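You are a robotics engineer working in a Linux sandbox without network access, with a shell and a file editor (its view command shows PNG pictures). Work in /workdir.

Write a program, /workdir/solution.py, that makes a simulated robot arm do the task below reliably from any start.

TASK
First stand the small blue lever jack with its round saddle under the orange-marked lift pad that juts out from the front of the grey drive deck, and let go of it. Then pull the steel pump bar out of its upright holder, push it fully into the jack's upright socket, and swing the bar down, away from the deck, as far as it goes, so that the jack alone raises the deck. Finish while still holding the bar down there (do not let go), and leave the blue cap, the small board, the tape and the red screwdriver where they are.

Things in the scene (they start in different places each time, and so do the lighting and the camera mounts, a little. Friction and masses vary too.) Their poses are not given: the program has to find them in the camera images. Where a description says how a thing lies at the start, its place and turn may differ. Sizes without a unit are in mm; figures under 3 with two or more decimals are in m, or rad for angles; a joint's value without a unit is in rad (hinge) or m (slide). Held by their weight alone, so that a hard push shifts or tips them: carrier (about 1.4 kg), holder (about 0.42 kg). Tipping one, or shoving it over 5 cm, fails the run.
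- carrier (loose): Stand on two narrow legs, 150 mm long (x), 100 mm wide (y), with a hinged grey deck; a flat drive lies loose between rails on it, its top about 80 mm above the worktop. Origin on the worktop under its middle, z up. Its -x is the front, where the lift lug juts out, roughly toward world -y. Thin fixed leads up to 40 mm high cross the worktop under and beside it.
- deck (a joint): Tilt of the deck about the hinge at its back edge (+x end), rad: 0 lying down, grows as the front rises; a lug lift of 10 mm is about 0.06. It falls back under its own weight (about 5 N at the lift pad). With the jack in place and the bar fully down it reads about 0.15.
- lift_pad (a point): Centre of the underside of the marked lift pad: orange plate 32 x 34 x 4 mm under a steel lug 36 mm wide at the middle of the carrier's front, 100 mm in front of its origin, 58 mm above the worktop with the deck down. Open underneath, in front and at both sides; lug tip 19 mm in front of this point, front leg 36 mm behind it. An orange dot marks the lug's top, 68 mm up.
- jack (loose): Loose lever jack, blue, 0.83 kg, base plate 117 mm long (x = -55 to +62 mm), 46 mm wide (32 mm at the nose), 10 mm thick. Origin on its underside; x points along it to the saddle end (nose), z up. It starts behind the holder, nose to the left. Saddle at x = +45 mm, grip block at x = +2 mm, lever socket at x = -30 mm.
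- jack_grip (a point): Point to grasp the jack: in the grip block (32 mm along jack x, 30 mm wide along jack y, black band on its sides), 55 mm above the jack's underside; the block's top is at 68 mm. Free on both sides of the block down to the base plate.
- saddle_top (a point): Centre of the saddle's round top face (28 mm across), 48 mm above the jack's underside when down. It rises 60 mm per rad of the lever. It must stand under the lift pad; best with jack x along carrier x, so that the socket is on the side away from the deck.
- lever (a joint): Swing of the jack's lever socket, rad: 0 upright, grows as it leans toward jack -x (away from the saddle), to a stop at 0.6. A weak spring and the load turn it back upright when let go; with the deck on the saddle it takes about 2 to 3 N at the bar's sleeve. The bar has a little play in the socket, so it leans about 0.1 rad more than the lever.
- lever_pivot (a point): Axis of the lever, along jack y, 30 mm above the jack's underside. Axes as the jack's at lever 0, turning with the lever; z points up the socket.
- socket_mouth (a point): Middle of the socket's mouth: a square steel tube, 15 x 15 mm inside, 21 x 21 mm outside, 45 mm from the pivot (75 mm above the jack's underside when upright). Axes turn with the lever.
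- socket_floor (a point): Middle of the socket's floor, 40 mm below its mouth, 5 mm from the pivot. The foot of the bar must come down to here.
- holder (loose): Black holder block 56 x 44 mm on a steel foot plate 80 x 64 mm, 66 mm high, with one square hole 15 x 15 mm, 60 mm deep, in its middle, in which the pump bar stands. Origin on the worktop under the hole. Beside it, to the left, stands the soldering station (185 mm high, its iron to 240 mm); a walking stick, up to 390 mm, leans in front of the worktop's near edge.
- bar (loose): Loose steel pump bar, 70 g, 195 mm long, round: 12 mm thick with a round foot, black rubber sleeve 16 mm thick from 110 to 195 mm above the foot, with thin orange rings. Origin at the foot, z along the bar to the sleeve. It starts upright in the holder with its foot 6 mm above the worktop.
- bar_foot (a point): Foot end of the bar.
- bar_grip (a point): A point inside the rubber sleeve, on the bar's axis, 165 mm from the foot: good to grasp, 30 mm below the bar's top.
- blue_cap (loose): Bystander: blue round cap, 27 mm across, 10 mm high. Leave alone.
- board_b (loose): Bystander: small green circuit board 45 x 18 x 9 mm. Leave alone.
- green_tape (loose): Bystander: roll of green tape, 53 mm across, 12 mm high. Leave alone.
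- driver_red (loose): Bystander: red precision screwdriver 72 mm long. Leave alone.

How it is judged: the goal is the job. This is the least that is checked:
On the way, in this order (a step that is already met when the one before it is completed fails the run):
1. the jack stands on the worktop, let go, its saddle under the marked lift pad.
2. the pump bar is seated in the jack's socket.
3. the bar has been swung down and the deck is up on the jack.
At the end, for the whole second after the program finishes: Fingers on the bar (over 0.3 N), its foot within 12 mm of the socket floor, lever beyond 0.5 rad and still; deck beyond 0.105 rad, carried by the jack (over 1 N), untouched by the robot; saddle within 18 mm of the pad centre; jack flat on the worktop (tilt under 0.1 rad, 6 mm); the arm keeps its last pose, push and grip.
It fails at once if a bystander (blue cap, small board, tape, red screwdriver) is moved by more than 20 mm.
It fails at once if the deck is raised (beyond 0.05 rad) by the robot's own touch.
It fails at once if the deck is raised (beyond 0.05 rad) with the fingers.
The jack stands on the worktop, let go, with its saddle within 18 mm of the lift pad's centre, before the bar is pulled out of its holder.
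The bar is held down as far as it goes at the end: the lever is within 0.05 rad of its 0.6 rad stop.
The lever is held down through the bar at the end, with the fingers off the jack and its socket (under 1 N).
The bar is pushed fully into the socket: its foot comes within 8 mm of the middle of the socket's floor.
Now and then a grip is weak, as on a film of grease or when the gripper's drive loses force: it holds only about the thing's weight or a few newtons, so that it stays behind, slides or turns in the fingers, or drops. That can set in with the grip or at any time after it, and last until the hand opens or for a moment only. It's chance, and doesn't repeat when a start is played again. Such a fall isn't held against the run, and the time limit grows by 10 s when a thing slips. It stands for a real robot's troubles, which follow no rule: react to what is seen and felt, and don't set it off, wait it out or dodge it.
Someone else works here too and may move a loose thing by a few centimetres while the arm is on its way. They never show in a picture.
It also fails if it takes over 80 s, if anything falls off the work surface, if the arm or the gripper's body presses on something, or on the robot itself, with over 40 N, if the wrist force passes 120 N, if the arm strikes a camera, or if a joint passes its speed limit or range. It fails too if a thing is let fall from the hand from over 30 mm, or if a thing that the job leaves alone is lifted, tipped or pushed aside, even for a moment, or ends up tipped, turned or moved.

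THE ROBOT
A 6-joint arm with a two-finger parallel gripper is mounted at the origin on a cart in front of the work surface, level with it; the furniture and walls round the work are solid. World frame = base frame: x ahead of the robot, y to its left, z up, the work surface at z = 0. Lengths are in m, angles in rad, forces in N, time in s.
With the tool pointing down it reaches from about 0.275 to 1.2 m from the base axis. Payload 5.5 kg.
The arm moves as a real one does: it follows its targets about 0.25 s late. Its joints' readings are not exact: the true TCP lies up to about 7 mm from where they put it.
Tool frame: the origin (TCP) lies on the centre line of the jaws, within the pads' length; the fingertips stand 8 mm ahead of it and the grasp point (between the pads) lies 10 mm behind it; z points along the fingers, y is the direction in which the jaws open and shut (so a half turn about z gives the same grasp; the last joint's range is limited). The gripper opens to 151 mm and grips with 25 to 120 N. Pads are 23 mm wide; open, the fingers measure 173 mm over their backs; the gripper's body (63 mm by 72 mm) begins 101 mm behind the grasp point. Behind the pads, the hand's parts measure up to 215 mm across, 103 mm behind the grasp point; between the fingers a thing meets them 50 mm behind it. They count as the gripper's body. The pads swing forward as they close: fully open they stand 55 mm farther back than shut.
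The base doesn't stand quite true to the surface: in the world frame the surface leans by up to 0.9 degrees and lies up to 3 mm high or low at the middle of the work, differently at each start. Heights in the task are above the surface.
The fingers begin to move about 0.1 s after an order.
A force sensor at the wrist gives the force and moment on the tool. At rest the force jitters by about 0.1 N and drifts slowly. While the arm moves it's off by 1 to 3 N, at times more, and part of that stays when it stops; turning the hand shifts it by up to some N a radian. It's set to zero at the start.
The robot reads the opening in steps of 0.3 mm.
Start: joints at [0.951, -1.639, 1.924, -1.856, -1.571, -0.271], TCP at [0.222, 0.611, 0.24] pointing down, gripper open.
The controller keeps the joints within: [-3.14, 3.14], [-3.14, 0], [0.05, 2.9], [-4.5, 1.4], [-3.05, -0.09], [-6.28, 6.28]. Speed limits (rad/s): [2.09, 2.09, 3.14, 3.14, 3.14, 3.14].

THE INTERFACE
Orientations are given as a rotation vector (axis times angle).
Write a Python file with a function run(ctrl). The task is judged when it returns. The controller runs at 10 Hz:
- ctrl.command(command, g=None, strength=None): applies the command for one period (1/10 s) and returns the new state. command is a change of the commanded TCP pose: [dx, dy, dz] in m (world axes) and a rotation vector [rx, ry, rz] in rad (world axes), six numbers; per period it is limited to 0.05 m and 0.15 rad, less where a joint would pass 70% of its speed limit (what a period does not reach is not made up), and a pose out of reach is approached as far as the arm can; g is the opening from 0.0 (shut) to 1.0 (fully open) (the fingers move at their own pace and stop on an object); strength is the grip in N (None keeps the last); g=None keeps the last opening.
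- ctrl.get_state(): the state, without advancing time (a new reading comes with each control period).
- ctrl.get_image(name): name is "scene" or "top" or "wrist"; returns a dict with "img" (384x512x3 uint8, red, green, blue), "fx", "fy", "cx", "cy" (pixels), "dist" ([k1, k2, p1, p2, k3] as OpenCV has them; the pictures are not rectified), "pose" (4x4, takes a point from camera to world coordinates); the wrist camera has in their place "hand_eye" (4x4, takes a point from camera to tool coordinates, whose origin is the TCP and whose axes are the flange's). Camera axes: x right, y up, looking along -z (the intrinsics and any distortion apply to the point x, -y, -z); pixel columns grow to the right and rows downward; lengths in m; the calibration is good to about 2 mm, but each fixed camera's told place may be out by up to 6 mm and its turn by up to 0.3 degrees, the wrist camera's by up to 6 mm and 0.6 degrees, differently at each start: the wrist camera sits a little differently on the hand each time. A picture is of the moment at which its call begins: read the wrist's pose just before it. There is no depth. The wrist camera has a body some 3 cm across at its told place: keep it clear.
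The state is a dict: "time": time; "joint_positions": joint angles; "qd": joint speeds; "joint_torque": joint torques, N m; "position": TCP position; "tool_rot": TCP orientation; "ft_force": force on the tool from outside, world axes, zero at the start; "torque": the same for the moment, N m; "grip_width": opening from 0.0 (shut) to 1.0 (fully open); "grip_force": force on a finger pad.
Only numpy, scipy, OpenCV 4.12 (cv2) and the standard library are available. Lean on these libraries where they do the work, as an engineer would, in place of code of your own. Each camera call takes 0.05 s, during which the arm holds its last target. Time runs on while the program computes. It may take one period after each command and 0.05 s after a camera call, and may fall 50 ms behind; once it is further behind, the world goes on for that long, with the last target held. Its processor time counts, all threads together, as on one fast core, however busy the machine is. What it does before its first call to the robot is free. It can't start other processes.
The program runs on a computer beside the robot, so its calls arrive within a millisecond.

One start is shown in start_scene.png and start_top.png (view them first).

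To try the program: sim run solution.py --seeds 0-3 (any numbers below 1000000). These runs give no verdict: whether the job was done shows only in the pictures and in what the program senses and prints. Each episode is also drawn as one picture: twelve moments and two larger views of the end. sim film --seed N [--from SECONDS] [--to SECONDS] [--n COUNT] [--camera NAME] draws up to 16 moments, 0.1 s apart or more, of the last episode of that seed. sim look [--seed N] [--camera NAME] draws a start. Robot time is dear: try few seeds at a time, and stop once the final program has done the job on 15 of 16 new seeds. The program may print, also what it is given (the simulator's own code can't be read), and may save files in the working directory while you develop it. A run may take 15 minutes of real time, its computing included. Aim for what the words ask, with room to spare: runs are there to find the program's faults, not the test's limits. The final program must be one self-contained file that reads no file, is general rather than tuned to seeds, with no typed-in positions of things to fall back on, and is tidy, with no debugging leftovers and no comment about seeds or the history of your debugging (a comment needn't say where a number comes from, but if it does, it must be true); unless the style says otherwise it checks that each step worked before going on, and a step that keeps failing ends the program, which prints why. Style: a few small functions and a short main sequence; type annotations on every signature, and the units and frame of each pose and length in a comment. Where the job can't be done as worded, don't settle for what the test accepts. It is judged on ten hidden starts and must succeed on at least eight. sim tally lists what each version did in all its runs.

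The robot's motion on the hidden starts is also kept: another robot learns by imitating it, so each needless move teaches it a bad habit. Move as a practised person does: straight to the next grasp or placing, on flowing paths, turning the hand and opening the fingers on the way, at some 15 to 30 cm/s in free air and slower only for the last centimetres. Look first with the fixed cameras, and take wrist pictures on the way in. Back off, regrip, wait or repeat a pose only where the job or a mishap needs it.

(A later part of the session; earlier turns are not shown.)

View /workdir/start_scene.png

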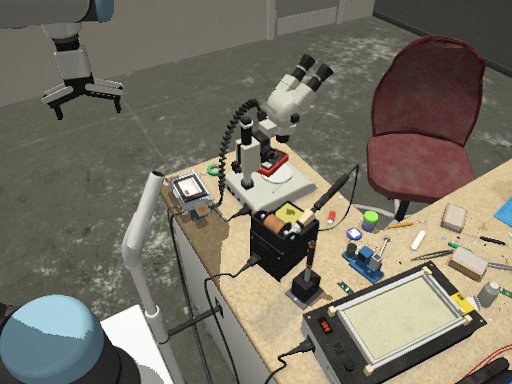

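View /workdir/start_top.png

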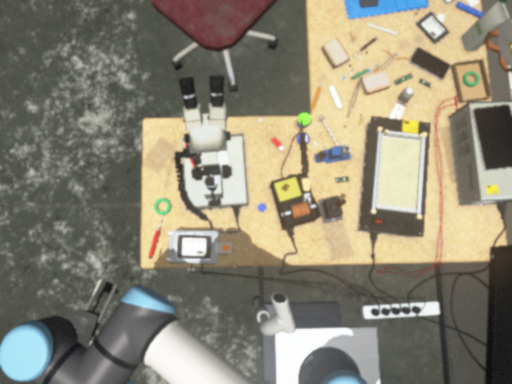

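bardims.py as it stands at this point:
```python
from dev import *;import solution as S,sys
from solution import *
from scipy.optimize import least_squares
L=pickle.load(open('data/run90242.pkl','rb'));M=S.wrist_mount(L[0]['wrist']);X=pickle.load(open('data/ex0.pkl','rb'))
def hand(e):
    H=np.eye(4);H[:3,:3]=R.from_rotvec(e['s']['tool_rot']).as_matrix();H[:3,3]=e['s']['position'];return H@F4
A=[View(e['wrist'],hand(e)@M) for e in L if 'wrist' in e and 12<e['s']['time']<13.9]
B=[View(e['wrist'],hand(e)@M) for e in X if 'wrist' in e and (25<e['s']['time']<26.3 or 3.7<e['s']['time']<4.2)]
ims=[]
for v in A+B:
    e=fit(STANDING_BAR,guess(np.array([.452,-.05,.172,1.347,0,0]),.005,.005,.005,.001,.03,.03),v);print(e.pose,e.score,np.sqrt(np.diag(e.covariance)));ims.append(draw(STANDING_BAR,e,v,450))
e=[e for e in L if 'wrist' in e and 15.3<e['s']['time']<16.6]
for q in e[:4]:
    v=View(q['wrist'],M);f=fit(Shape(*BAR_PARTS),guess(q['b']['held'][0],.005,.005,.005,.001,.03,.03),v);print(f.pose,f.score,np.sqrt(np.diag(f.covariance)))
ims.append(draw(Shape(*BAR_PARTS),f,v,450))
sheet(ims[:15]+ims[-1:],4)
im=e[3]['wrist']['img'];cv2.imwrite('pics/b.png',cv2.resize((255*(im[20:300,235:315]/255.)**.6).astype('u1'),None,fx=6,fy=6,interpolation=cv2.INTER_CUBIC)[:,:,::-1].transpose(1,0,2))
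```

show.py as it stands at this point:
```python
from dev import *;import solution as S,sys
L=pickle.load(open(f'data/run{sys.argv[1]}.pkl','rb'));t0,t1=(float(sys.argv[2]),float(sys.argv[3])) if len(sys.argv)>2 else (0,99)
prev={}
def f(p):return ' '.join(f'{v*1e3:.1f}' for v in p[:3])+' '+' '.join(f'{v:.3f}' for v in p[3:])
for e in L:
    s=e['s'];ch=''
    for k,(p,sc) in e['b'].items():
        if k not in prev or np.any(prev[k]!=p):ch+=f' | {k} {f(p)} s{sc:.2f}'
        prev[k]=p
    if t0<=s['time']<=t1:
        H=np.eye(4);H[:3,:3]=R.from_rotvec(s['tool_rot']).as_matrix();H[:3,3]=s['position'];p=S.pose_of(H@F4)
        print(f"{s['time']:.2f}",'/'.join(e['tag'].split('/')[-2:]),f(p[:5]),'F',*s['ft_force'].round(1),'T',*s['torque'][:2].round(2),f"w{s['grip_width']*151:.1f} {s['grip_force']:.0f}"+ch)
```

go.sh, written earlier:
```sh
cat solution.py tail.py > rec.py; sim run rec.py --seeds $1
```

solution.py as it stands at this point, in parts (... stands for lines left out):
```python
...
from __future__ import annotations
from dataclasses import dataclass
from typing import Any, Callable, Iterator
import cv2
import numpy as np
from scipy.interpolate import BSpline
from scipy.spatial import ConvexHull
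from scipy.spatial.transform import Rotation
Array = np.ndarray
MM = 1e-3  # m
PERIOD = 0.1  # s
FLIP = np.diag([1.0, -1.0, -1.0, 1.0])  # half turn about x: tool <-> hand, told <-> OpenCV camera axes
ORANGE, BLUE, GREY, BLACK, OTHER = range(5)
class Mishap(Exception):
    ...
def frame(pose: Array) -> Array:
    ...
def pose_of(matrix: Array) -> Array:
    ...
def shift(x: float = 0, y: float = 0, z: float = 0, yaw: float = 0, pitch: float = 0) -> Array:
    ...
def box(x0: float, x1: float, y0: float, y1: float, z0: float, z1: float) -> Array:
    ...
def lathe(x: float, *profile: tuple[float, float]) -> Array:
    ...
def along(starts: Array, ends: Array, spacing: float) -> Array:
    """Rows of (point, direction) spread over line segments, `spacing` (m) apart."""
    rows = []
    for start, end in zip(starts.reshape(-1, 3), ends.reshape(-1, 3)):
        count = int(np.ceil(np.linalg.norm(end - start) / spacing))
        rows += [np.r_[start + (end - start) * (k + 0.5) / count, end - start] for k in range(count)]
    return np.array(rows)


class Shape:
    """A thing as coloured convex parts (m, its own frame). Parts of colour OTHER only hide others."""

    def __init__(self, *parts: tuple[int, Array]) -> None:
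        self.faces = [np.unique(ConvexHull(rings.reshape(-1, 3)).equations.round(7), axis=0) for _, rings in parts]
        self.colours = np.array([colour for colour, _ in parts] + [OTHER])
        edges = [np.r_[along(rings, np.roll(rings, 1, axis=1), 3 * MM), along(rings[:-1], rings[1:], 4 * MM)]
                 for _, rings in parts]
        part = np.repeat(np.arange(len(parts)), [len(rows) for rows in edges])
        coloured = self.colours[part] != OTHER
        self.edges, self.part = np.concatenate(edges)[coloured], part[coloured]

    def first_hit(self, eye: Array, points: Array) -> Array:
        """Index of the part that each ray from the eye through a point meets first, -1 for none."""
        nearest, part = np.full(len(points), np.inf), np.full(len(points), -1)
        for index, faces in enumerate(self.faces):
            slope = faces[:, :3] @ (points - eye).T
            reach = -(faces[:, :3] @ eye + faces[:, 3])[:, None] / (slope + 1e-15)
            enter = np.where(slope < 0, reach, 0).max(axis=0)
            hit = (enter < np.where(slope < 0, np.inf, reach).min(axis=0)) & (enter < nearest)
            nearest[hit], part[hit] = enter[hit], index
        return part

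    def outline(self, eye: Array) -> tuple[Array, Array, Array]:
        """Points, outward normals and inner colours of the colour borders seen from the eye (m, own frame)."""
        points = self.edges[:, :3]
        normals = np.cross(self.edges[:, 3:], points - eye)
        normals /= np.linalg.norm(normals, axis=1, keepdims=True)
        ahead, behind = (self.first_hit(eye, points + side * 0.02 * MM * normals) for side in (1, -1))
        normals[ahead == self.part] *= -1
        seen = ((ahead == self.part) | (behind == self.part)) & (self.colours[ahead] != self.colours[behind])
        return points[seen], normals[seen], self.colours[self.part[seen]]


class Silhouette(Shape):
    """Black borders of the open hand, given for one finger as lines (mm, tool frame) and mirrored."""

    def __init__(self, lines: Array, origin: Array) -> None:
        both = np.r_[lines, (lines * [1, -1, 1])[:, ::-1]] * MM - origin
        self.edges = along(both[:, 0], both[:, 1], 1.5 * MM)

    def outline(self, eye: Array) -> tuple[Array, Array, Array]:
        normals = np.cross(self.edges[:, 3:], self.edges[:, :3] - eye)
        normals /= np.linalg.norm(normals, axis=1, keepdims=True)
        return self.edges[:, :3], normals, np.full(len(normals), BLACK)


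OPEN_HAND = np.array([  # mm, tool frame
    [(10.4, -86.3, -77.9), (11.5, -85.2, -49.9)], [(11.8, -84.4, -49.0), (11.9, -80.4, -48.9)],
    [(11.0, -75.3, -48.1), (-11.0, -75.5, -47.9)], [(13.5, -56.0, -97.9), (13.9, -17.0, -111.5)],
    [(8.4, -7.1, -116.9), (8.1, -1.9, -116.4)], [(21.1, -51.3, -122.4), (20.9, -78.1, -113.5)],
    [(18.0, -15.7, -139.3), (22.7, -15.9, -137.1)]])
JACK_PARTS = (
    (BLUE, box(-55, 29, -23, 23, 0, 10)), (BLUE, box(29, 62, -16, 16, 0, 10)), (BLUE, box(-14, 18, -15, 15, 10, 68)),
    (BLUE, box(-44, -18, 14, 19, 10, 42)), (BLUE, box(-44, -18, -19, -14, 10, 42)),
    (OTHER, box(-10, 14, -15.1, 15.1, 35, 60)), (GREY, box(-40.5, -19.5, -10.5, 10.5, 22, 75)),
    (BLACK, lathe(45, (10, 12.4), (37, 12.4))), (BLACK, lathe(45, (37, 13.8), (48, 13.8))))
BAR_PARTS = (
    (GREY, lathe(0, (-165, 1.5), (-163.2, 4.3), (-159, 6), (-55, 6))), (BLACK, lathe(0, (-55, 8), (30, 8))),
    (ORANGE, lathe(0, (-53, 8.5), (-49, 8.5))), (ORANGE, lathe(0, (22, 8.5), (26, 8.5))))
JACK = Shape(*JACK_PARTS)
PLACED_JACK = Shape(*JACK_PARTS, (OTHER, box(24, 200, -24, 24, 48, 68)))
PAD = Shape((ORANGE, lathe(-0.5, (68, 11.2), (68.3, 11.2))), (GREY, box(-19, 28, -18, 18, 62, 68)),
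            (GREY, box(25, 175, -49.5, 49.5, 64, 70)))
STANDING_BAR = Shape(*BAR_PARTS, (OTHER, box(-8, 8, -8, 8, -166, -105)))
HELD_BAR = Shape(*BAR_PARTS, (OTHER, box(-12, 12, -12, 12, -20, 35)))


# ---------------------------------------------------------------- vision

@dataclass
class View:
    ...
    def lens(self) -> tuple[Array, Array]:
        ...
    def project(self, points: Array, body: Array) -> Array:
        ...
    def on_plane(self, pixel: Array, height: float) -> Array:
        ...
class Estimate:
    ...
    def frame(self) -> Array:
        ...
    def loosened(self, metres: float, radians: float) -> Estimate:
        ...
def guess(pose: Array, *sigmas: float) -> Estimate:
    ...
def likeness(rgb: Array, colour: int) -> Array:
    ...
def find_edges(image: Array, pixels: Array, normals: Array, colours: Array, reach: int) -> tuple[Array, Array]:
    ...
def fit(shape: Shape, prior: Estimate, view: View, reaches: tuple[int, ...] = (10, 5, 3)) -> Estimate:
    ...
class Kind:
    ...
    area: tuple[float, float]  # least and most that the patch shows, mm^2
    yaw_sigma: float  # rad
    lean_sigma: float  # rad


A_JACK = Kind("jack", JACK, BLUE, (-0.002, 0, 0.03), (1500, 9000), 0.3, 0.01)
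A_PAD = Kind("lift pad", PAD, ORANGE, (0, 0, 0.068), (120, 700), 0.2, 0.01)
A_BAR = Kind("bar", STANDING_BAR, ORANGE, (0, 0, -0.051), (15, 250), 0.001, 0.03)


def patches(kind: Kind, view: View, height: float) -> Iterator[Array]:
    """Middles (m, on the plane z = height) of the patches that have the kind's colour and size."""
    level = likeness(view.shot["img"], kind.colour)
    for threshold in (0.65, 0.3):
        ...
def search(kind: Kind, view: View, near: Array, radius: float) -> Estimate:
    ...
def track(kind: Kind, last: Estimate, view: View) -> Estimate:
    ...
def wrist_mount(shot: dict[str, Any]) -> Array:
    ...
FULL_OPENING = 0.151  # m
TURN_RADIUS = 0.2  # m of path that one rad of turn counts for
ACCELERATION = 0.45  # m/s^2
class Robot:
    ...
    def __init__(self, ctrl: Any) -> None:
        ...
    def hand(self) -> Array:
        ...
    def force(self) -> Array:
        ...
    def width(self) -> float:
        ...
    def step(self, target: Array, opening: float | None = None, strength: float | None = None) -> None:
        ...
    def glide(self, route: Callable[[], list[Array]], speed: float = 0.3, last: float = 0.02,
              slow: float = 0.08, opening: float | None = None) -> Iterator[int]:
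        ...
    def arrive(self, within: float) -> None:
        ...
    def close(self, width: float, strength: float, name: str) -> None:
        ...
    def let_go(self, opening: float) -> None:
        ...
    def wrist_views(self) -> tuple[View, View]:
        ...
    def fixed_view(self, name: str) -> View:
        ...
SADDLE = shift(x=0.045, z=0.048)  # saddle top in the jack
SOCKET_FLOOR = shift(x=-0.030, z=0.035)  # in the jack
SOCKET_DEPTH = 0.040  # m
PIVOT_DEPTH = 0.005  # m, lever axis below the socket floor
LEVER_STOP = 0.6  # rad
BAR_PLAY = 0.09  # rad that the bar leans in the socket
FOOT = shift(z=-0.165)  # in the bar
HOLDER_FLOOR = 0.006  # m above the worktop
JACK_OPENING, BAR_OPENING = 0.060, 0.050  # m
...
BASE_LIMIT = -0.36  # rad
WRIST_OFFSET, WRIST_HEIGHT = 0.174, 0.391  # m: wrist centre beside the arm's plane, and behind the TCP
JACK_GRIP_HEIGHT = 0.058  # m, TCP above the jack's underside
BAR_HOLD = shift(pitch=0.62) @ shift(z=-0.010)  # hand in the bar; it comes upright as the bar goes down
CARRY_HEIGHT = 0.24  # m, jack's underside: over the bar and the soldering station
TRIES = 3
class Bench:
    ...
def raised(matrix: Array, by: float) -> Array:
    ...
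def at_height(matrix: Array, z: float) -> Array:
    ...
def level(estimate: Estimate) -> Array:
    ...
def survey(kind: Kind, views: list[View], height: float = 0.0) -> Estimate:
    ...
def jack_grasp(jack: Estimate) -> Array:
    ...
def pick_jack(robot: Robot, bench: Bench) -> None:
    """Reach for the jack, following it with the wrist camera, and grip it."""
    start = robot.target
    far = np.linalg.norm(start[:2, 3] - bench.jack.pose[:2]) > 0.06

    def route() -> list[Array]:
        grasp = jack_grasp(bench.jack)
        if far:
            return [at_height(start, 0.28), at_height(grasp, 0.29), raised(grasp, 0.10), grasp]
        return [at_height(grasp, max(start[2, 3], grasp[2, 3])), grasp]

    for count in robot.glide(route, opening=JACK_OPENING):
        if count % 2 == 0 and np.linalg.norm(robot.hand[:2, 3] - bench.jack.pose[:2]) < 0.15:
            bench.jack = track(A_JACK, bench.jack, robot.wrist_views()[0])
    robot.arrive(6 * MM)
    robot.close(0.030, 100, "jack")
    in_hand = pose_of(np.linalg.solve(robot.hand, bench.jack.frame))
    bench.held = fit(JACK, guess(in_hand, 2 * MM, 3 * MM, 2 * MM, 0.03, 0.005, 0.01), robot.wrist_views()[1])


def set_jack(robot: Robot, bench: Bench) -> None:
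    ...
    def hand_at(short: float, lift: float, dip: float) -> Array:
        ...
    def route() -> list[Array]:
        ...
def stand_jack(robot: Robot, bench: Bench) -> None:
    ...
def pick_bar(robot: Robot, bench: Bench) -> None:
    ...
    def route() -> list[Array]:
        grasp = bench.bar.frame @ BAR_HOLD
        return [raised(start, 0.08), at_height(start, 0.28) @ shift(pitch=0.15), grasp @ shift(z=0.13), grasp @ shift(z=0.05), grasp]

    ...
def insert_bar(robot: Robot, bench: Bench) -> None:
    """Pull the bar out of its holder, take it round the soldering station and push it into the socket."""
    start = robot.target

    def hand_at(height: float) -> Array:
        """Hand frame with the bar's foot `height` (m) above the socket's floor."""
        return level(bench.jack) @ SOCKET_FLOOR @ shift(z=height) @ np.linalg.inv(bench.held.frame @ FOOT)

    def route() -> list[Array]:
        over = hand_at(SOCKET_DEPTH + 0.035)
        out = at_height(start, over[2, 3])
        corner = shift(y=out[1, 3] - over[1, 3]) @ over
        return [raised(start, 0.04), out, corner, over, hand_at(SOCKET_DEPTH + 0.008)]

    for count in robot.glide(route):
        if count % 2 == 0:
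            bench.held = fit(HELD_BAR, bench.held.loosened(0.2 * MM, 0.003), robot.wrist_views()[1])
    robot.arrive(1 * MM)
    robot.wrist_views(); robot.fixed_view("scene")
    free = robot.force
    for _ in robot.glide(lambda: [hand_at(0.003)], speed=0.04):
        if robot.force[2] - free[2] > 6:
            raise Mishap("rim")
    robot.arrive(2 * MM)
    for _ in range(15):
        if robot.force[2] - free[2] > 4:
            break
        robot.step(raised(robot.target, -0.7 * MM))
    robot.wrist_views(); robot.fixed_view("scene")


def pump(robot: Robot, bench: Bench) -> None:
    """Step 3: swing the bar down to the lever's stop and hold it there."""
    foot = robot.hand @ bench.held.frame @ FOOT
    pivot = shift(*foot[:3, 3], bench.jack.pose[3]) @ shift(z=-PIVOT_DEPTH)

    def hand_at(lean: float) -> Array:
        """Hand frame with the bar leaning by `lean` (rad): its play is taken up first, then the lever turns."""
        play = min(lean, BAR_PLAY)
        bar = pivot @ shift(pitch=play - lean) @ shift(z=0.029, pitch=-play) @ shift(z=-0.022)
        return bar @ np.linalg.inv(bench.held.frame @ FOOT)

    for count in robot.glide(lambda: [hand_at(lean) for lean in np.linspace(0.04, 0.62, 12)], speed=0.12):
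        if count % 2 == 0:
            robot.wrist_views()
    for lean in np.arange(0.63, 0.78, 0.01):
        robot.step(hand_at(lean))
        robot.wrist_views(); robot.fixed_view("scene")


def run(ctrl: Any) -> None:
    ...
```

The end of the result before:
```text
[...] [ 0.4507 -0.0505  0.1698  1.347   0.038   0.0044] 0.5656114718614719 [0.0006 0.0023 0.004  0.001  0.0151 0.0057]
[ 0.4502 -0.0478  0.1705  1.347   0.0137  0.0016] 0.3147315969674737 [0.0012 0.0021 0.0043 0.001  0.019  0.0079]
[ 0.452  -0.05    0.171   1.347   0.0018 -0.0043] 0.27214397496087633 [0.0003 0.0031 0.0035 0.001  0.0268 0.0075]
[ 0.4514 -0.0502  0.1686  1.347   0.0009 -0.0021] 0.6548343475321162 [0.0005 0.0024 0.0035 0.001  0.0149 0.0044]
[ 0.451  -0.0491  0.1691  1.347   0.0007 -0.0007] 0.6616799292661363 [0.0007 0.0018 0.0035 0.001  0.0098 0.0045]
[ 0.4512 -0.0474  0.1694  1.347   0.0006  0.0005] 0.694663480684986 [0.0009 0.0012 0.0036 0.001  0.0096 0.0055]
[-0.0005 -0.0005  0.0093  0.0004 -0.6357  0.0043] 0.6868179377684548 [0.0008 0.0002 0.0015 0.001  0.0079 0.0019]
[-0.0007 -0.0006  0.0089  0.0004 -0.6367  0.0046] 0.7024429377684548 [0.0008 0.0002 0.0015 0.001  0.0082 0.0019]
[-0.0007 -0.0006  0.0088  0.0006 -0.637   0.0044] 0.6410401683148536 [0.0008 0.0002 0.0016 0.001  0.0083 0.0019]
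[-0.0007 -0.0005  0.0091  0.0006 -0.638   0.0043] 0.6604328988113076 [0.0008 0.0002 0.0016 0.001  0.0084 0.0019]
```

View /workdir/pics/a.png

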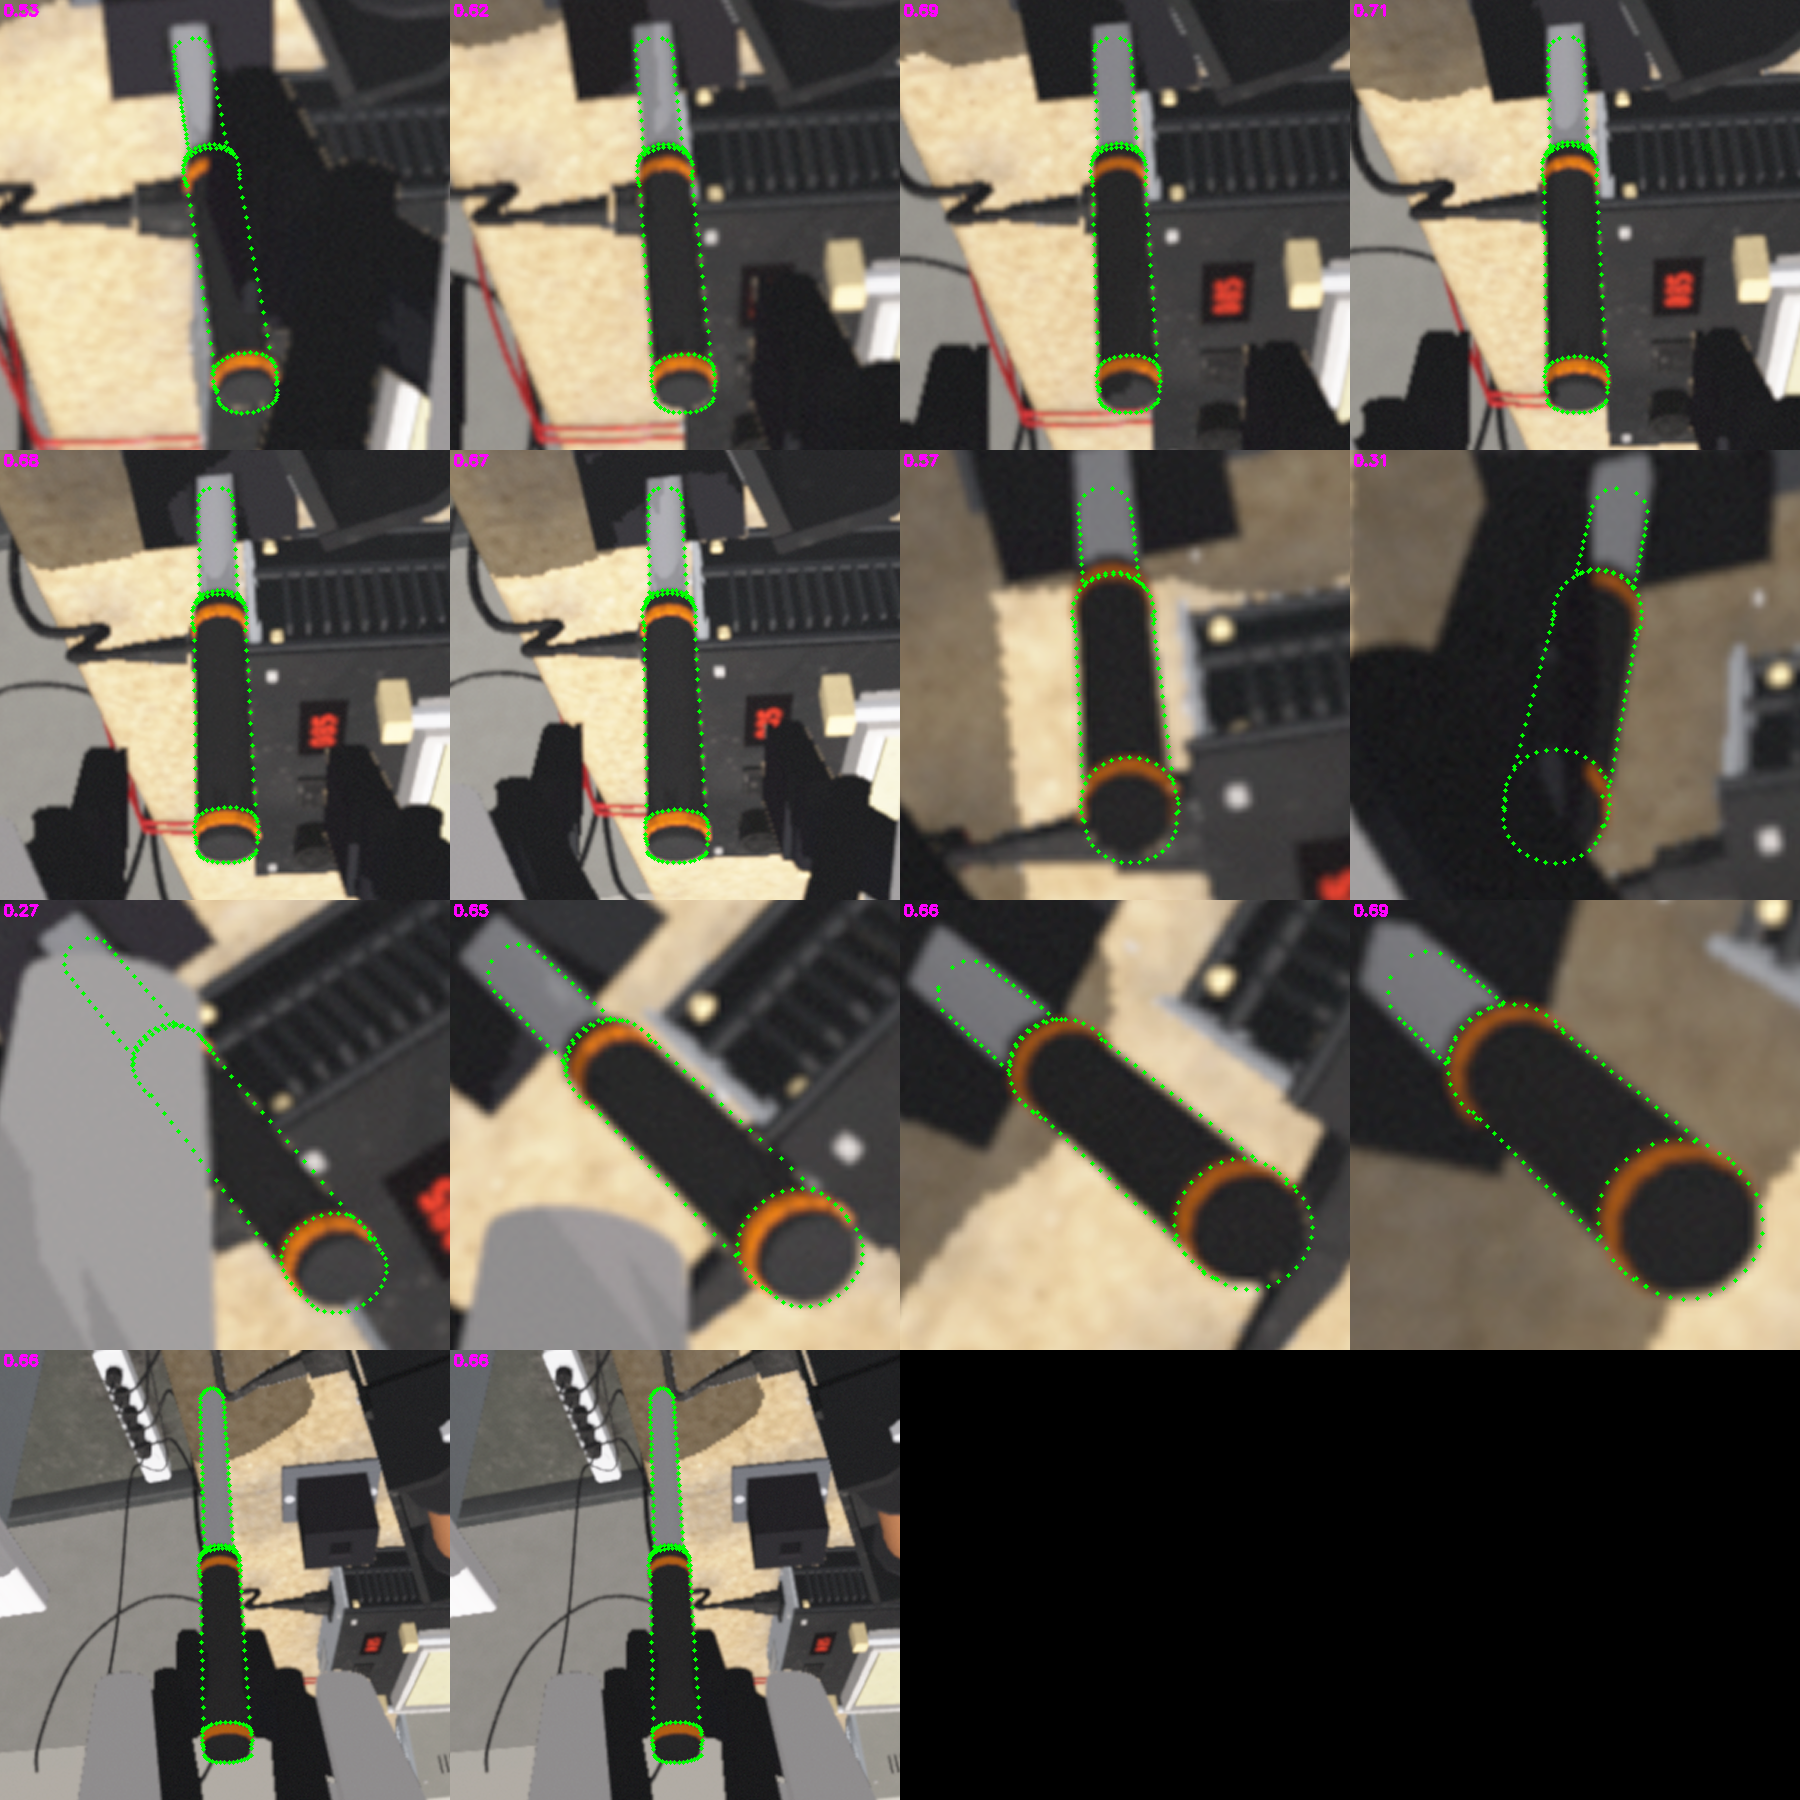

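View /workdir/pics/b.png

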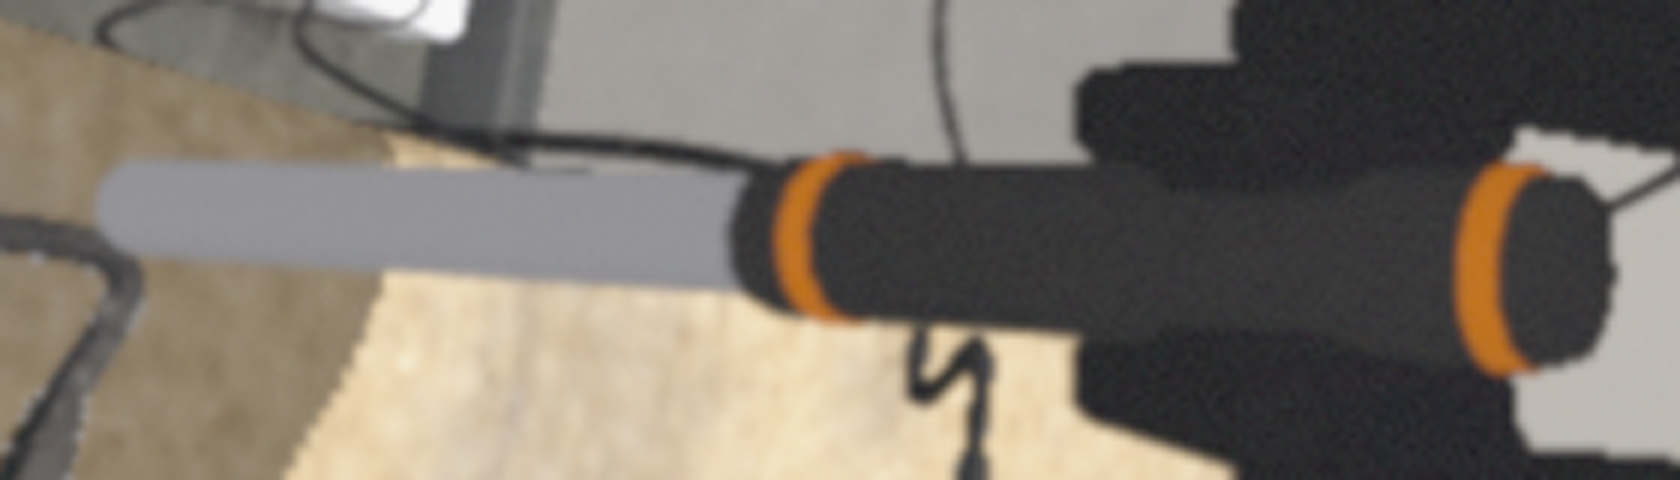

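```bash
cd /workdir; cat >> bardims.py <<'E'
print('-----')
def parts(p):
    a,b,c,d,r=p
    return ((GREY,lathe(0,(-165,1.5),(-163.2,4.3),(-159,6),(-55,6))),(BLACK,lathe(0,(-55,8),(a,8))),(BLACK,lathe(0,(b,8),(c,8))),(BLACK,lathe(0,(d,8),(30,8))),(ORANGE,lathe(0,(a,r),(b,r))),(ORANGE,lathe(0,(c,r),(d,r))))
Hs=[View(q['wrist'],M) for q in e[:5]];groups=[(A[1:]+[B[0]]+B[3:],np.array([.452,-.05,.172,1.347,0,0]),1),(Hs,np.array([0,0,.01,0,-.62,0]),0)]
p=np.array([-49.1,-45.2,23.1,27.2,8.4])
for it in range(8):
    rows=[];rhs=[];ims=[];nv=sum(len(g[0]) for g in groups);n=0
    for gi,(V,pose,occ) in enumerate(groups):
        mk=lambda p:Shape(*parts(p),*[(OTHER,box(-8,8,-8,8,-166,-105))]*occ)
        sh=mk(p);alt=[mk(p+1e-3*x) for x in np.eye(5)]
        for v in V:
            Bd=frame(pose);P,N,C=sh.outline(np.linalg.solve(Bd,v.camera)[:3,3]);ii=[np.argmin(np.linalg.norm(sh.edges[:,:3]-q,axis=1)) for q in P];px=v.project(P,Bd);ac=v.project(P+MM*N,Bd)-px;ac/=np.linalg.norm(ac,axis=1,keepdims=True)
            g,f=find_edges(v.shot['img'],px,ac,C,6 if it<3 else 3);w=f/(1+(g/(3 if it<3 else 1.5))**2)
            Jp=np.array([((v.project(a.edges[ii,:3],Bd)-px)*ac).sum(1)/1e-3 if len(a.edges)==len(sh.edges) else 0*w for a in alt]).T
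            J=np.array([((v.project(P,frame(pose+1e-6*x))-px)*ac).sum(1)/1e-3 for x in np.eye(6)]).T
            Z=np.zeros((len(w),12+3*nv));Z[:,6*gi:6*gi+6]=J;Z[:,12+3*n:15+3*n]=J[:,:3];n+=1
            rows.append(np.c_[Jp,Z]*w[:,None]);rhs.append(g*w);ims.append(draw(sh,Estimate(pose.copy(),0),v,450))
    Am=np.vstack(rows+[np.diag(np.r_[[.1]*5,[.01,.01,.01,10,.01,.01]*2,[6]*3*nv])]);x=np.linalg.lstsq(Am,np.r_[np.concatenate(rhs),np.zeros(Am.shape[1])],rcond=None)[0]
    p+=x[:5];groups[0][1][:]+=x[5:11]*1e-3;groups[1][1][:]+=x[11:17]*1e-3
    print(p,groups[0][1],groups[1][1])
sheet(ims[:12],4)
E
python3 bardims.py | tail -8
```

View /workdir/pics/a.png

```text
[-48.4204 -44.6727  23.2677  26.891    8.6671] [ 0.4522 -0.0477  0.1736  1.347   0.0033 -0.001 ] [ 0.0002 -0.0004  0.0096  0.     -0.6261  0.0036]
[-48.2944 -44.5013  23.3398  26.8277   8.714 ] [ 0.4524 -0.0466  0.1743  1.347   0.0046 -0.0018] [ 0.0003 -0.0005  0.0097  0.     -0.6262  0.0038]
[-48.1821 -44.4013  23.3665  26.8511   8.71  ] [ 0.4524 -0.0463  0.1745  1.347   0.0032 -0.0019] [ 0.0004 -0.0004  0.0099  0.     -0.6256  0.0036]
[-48.0597 -44.3581  23.3127  26.7895   8.7013] [ 0.4525 -0.0462  0.1746  1.347   0.     -0.0019] [ 0.0004 -0.0004  0.0099  0.     -0.6256  0.0036]
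[-48.0513 -44.3534  23.291   26.7746   8.6941] [ 0.4525 -0.0461  0.1747  1.347  -0.0008 -0.0019] [ 0.0004 -0.0004  0.0099  0.     -0.6257  0.0036]
[-48.0521 -44.349   23.2808  26.7697   8.6915] [ 0.4525 -0.0461  0.1747  1.347  -0.0011 -0.002 ] [ 0.0004 -0.0004  0.0099  0.     -0.6259  0.0036]
[-48.0581 -44.3504  23.279   26.7692   8.6889] [ 0.4525 -0.0461  0.1747  1.347  -0.0012 -0.002 ] [ 0.0004 -0.0004  0.0099  0.     -0.6257  0.0036]
[-48.0561 -44.3521  23.2775  26.7668   8.691 ] [ 0.4525 -0.0461  0.1747  1.347  -0.0012 -0.0019] [ 0.0004 -0.0004  0.0099  0.     -0.6258  0.0036]
```

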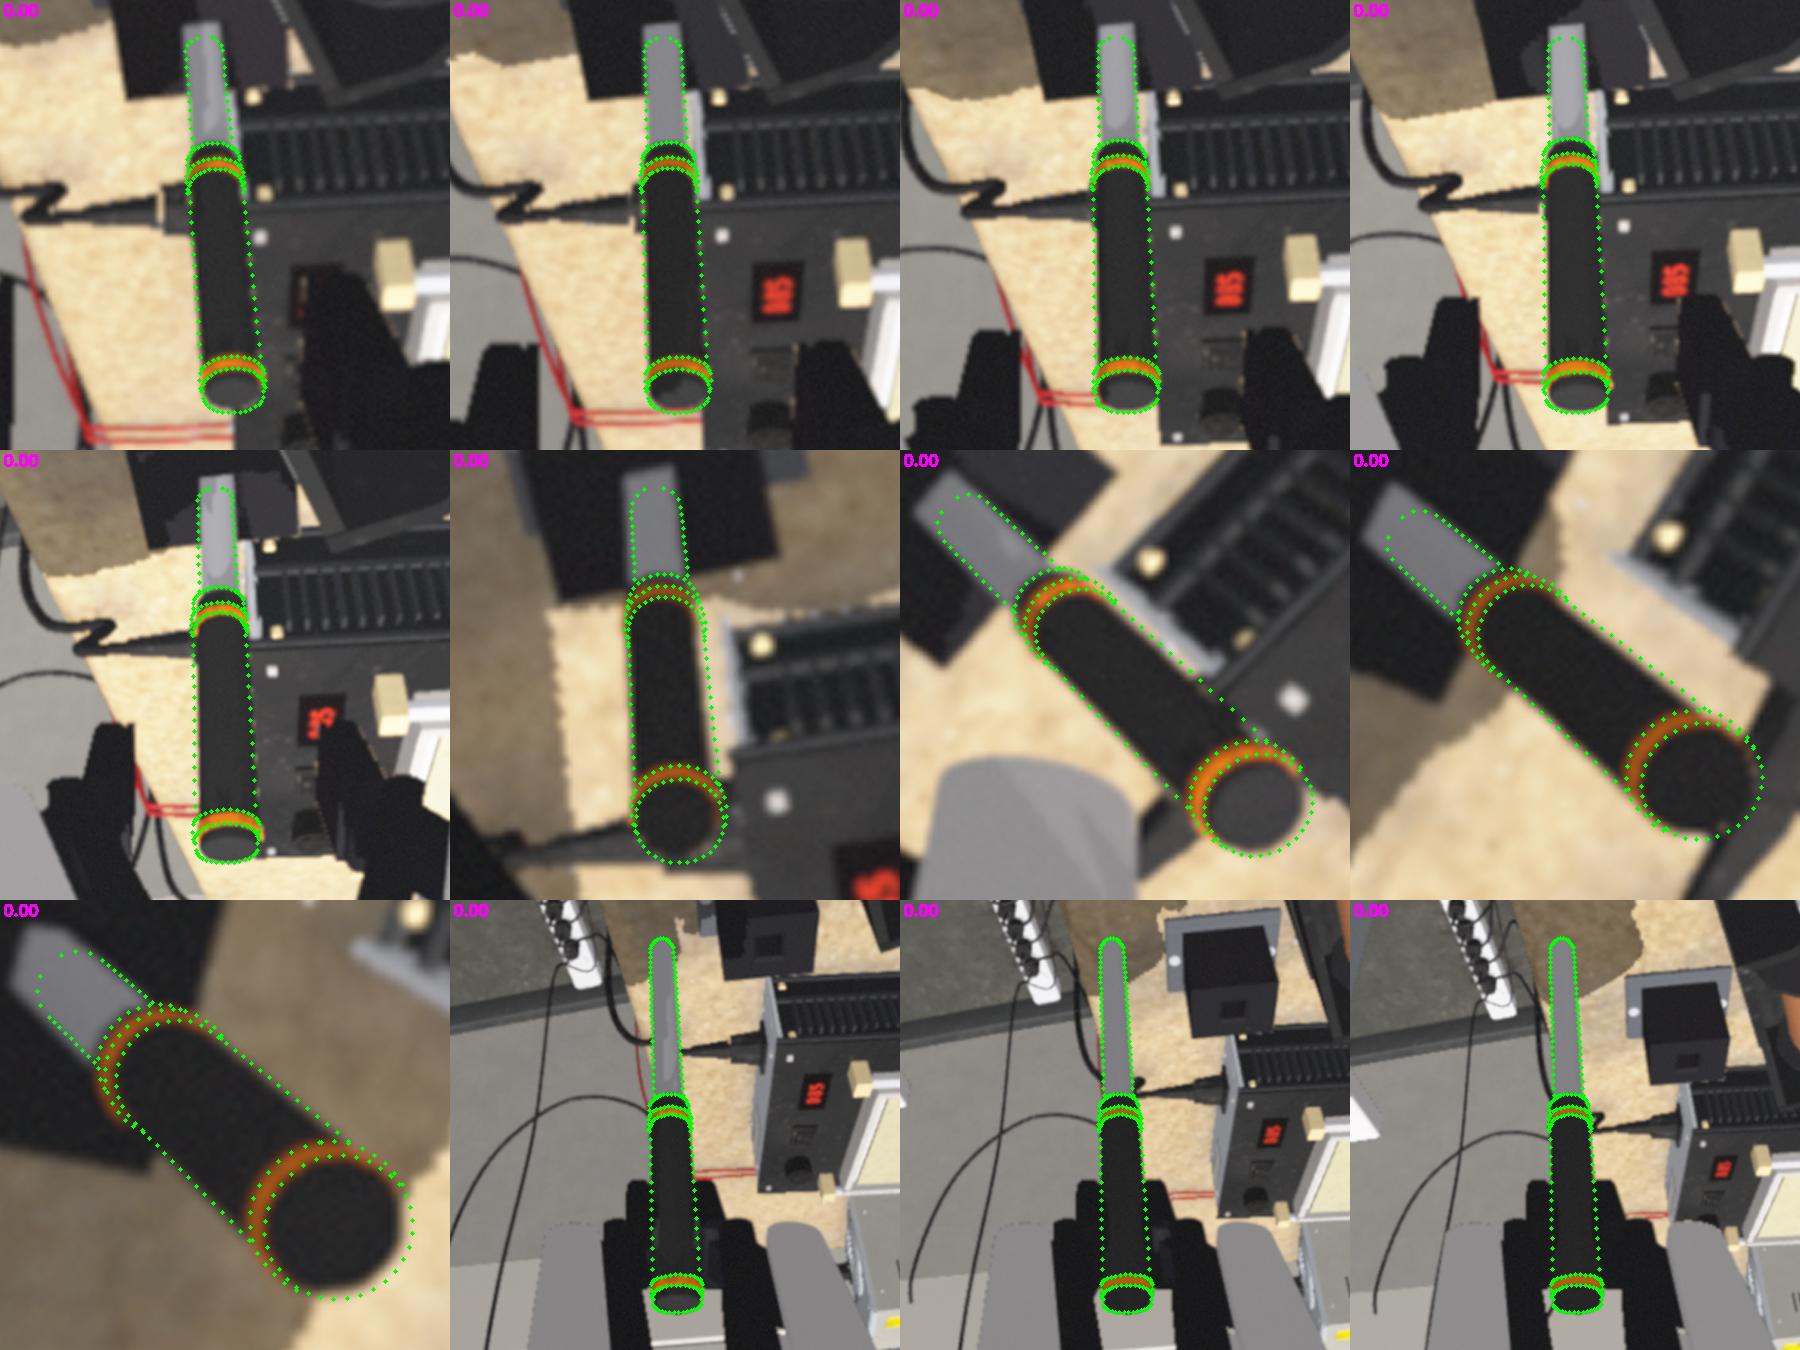

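```bash
cd /workdir; python3 - <<'E'
s=open('solution.py').read()
a=s.index("BAR_PARTS = (");b=s.index("JACK = Shape")
s=s[:a]+'''BAR_PARTS = (
    (GREY, lathe(0, (-165, 1.5), (-163.2, 4.3), (-159, 6), (-55, 6))), (BLACK, lathe(0, (-55, 8), (-48, 8))),
    (ORANGE, lathe(0, (-48, 8.6), (-44.3, 8.6))), (BLACK, lathe(0, (-44.3, 8), (23.2, 8))),
    (ORANGE, lathe(0, (23.2, 8.6), (26.8, 8.6))), (BLACK, lathe(0, (26.8, 8), (30, 8))))
'''+s[b:]
s=s.replace("box(-12, 12, -12, 12, -20, 35)","box(-9, 9, -9, 9, -25, 18)").replace("(0, 0, -0.051)","(0, 0, -0.046)").replace("np.arange(0.63, 0.78, 0.01)","np.arange(0.63, 0.84, 0.01)").replace("robot.wrist_views(); robot.fixed_view(\"scene\")\n\n\ndef run","robot.wrist_views()\n\n\ndef run")
s=s.replace("grasp = bench.bar.frame @ BAR_HOLD","grasp = level(bench.bar) @ BAR_HOLD")
open('solution.py','w').write(s)
E
sh go.sh 5 | tee out.txt; k=$(grep -o "log [0-9]*" out.txt | cut -c5-); python3 show.py $k | grep -E "\||close|arrive|insert_bar " | cut -c1-200; python3 lever.py $k
```

View /workdir/pics/a.png

```text
seed 5: ran (6.97 s, 0.12 s of it while the program computed)
  peaks (forces smoothed over 0.04 s; joint_speed as a share of its limit): {'wrist_N': 21.31, 'joint_speed': 0.28}
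  printed:
    Stopped: the jack slipped out of the fingers.
    log 66662
seed 5 drawn, picture: /workdir/pics/film_35_5.png
1 run
0.38 pick_jack/glide 222.2 610.7 240.2 1.222 0.000 F -0.0 0.4 -0.2 T 0.04 0.03 w150.9 0 | jack 667.7 -52.1 -3.2 1.532 -0.000 -0.000 s0.00 | pad 409.5 318.3 -3.8 1.497 0.000 0.000 s0.00 | bar 433.1 -46
3.27 pick_jack/glide 643.4 -13.7 256.8 1.515 0.000 F -1.2 0.2 3.0 T -0.08 0.0 w60.1 0 | jack 671.1 -54.2 -7.1 1.548 0.000 -0.004 s0.72
3.52 pick_jack/glide 665.6 -45.5 217.5 1.540 0.000 F 0.5 -0.7 -0.5 T -0.16 -0.06 w60.1 0 | jack 670.6 -53.5 -6.9 1.547 -0.001 -0.002 s0.70
3.77 pick_jack/glide 670.5 -52.5 166.8 1.546 -0.000 F 1.4 -0.4 -0.5 T -0.08 -0.02 w60.1 0 | jack 670.4 -53.2 -6.2 1.548 -0.002 -0.002 s0.76
4.03 pick_jack/glide 670.8 -53.3 123.0 1.547 -0.000 F 1.6 -0.4 0.0 T -0.04 -0.01 w60.1 0 | jack 670.5 -53.4 -5.6 1.547 -0.003 -0.002 s0.74
4.28 pick_jack/glide 670.6 -53.4 92.6 1.547 -0.000 F -0.4 0.4 -0.1 T -0.04 0.01 w60.1 0 | jack 670.7 -53.6 -4.9 1.547 -0.003 -0.001 s0.72
4.53 pick_jack/glide 670.7 -53.5 73.3 1.547 -0.000 F -0.5 -0.3 0.4 T -0.05 -0.01 w60.1 0 | jack 670.8 -53.6 -4.2 1.547 -0.003 -0.002 s0.80
4.78 pick_jack/arrive 670.7 -53.6 59.3 1.547 -0.000 F -0.5 -0.3 -0.3 T -0.04 -0.02 w60.1 0 | jack 670.8 -53.6 -3.6 1.548 -0.002 -0.002 s0.80
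4.88 pick_jack/close 670.7 -53.6 56.5 1.547 -0.000 F -0.5 0.0 -0.3 T -0.04 -0.02 w60.1 0
4.97 pick_jack/close 670.7 -53.6 55.0 1.547 -0.000 F -0.3 0.1 -0.4 T -0.03 -0.01 w45.8 0
5.08 pick_jack/close 670.7 -53.7 54.4 1.547 0.000 F -4.1 1.2 9.6 T 0.19 1.75 w29.6 6
5.17 pick_jack/close 671.7 -54.0 55.2 1.547 0.001 F -4.3 1.6 20.0 T 0.66 2.04 w25.1 105
5.33 set_jack/glide 671.6 -54.0 55.2 1.547 0.001 F 3.1 -0.7 -1.2 T -0.24 -1.03 w26.3 85 | held 0.1 -0.1 -58.5 -0.000 -0.003 -0.001 s0.67
Traceback (most recent call last):
  File "/workdir/lever.py", line 6, in <module>
    P=[e for e in L if 'pump' in e['tag']];J=S.frame(P[0]['b']['jack'][0]);ims=[]
                                                     ~^^^
IndexError: list index out of range
```

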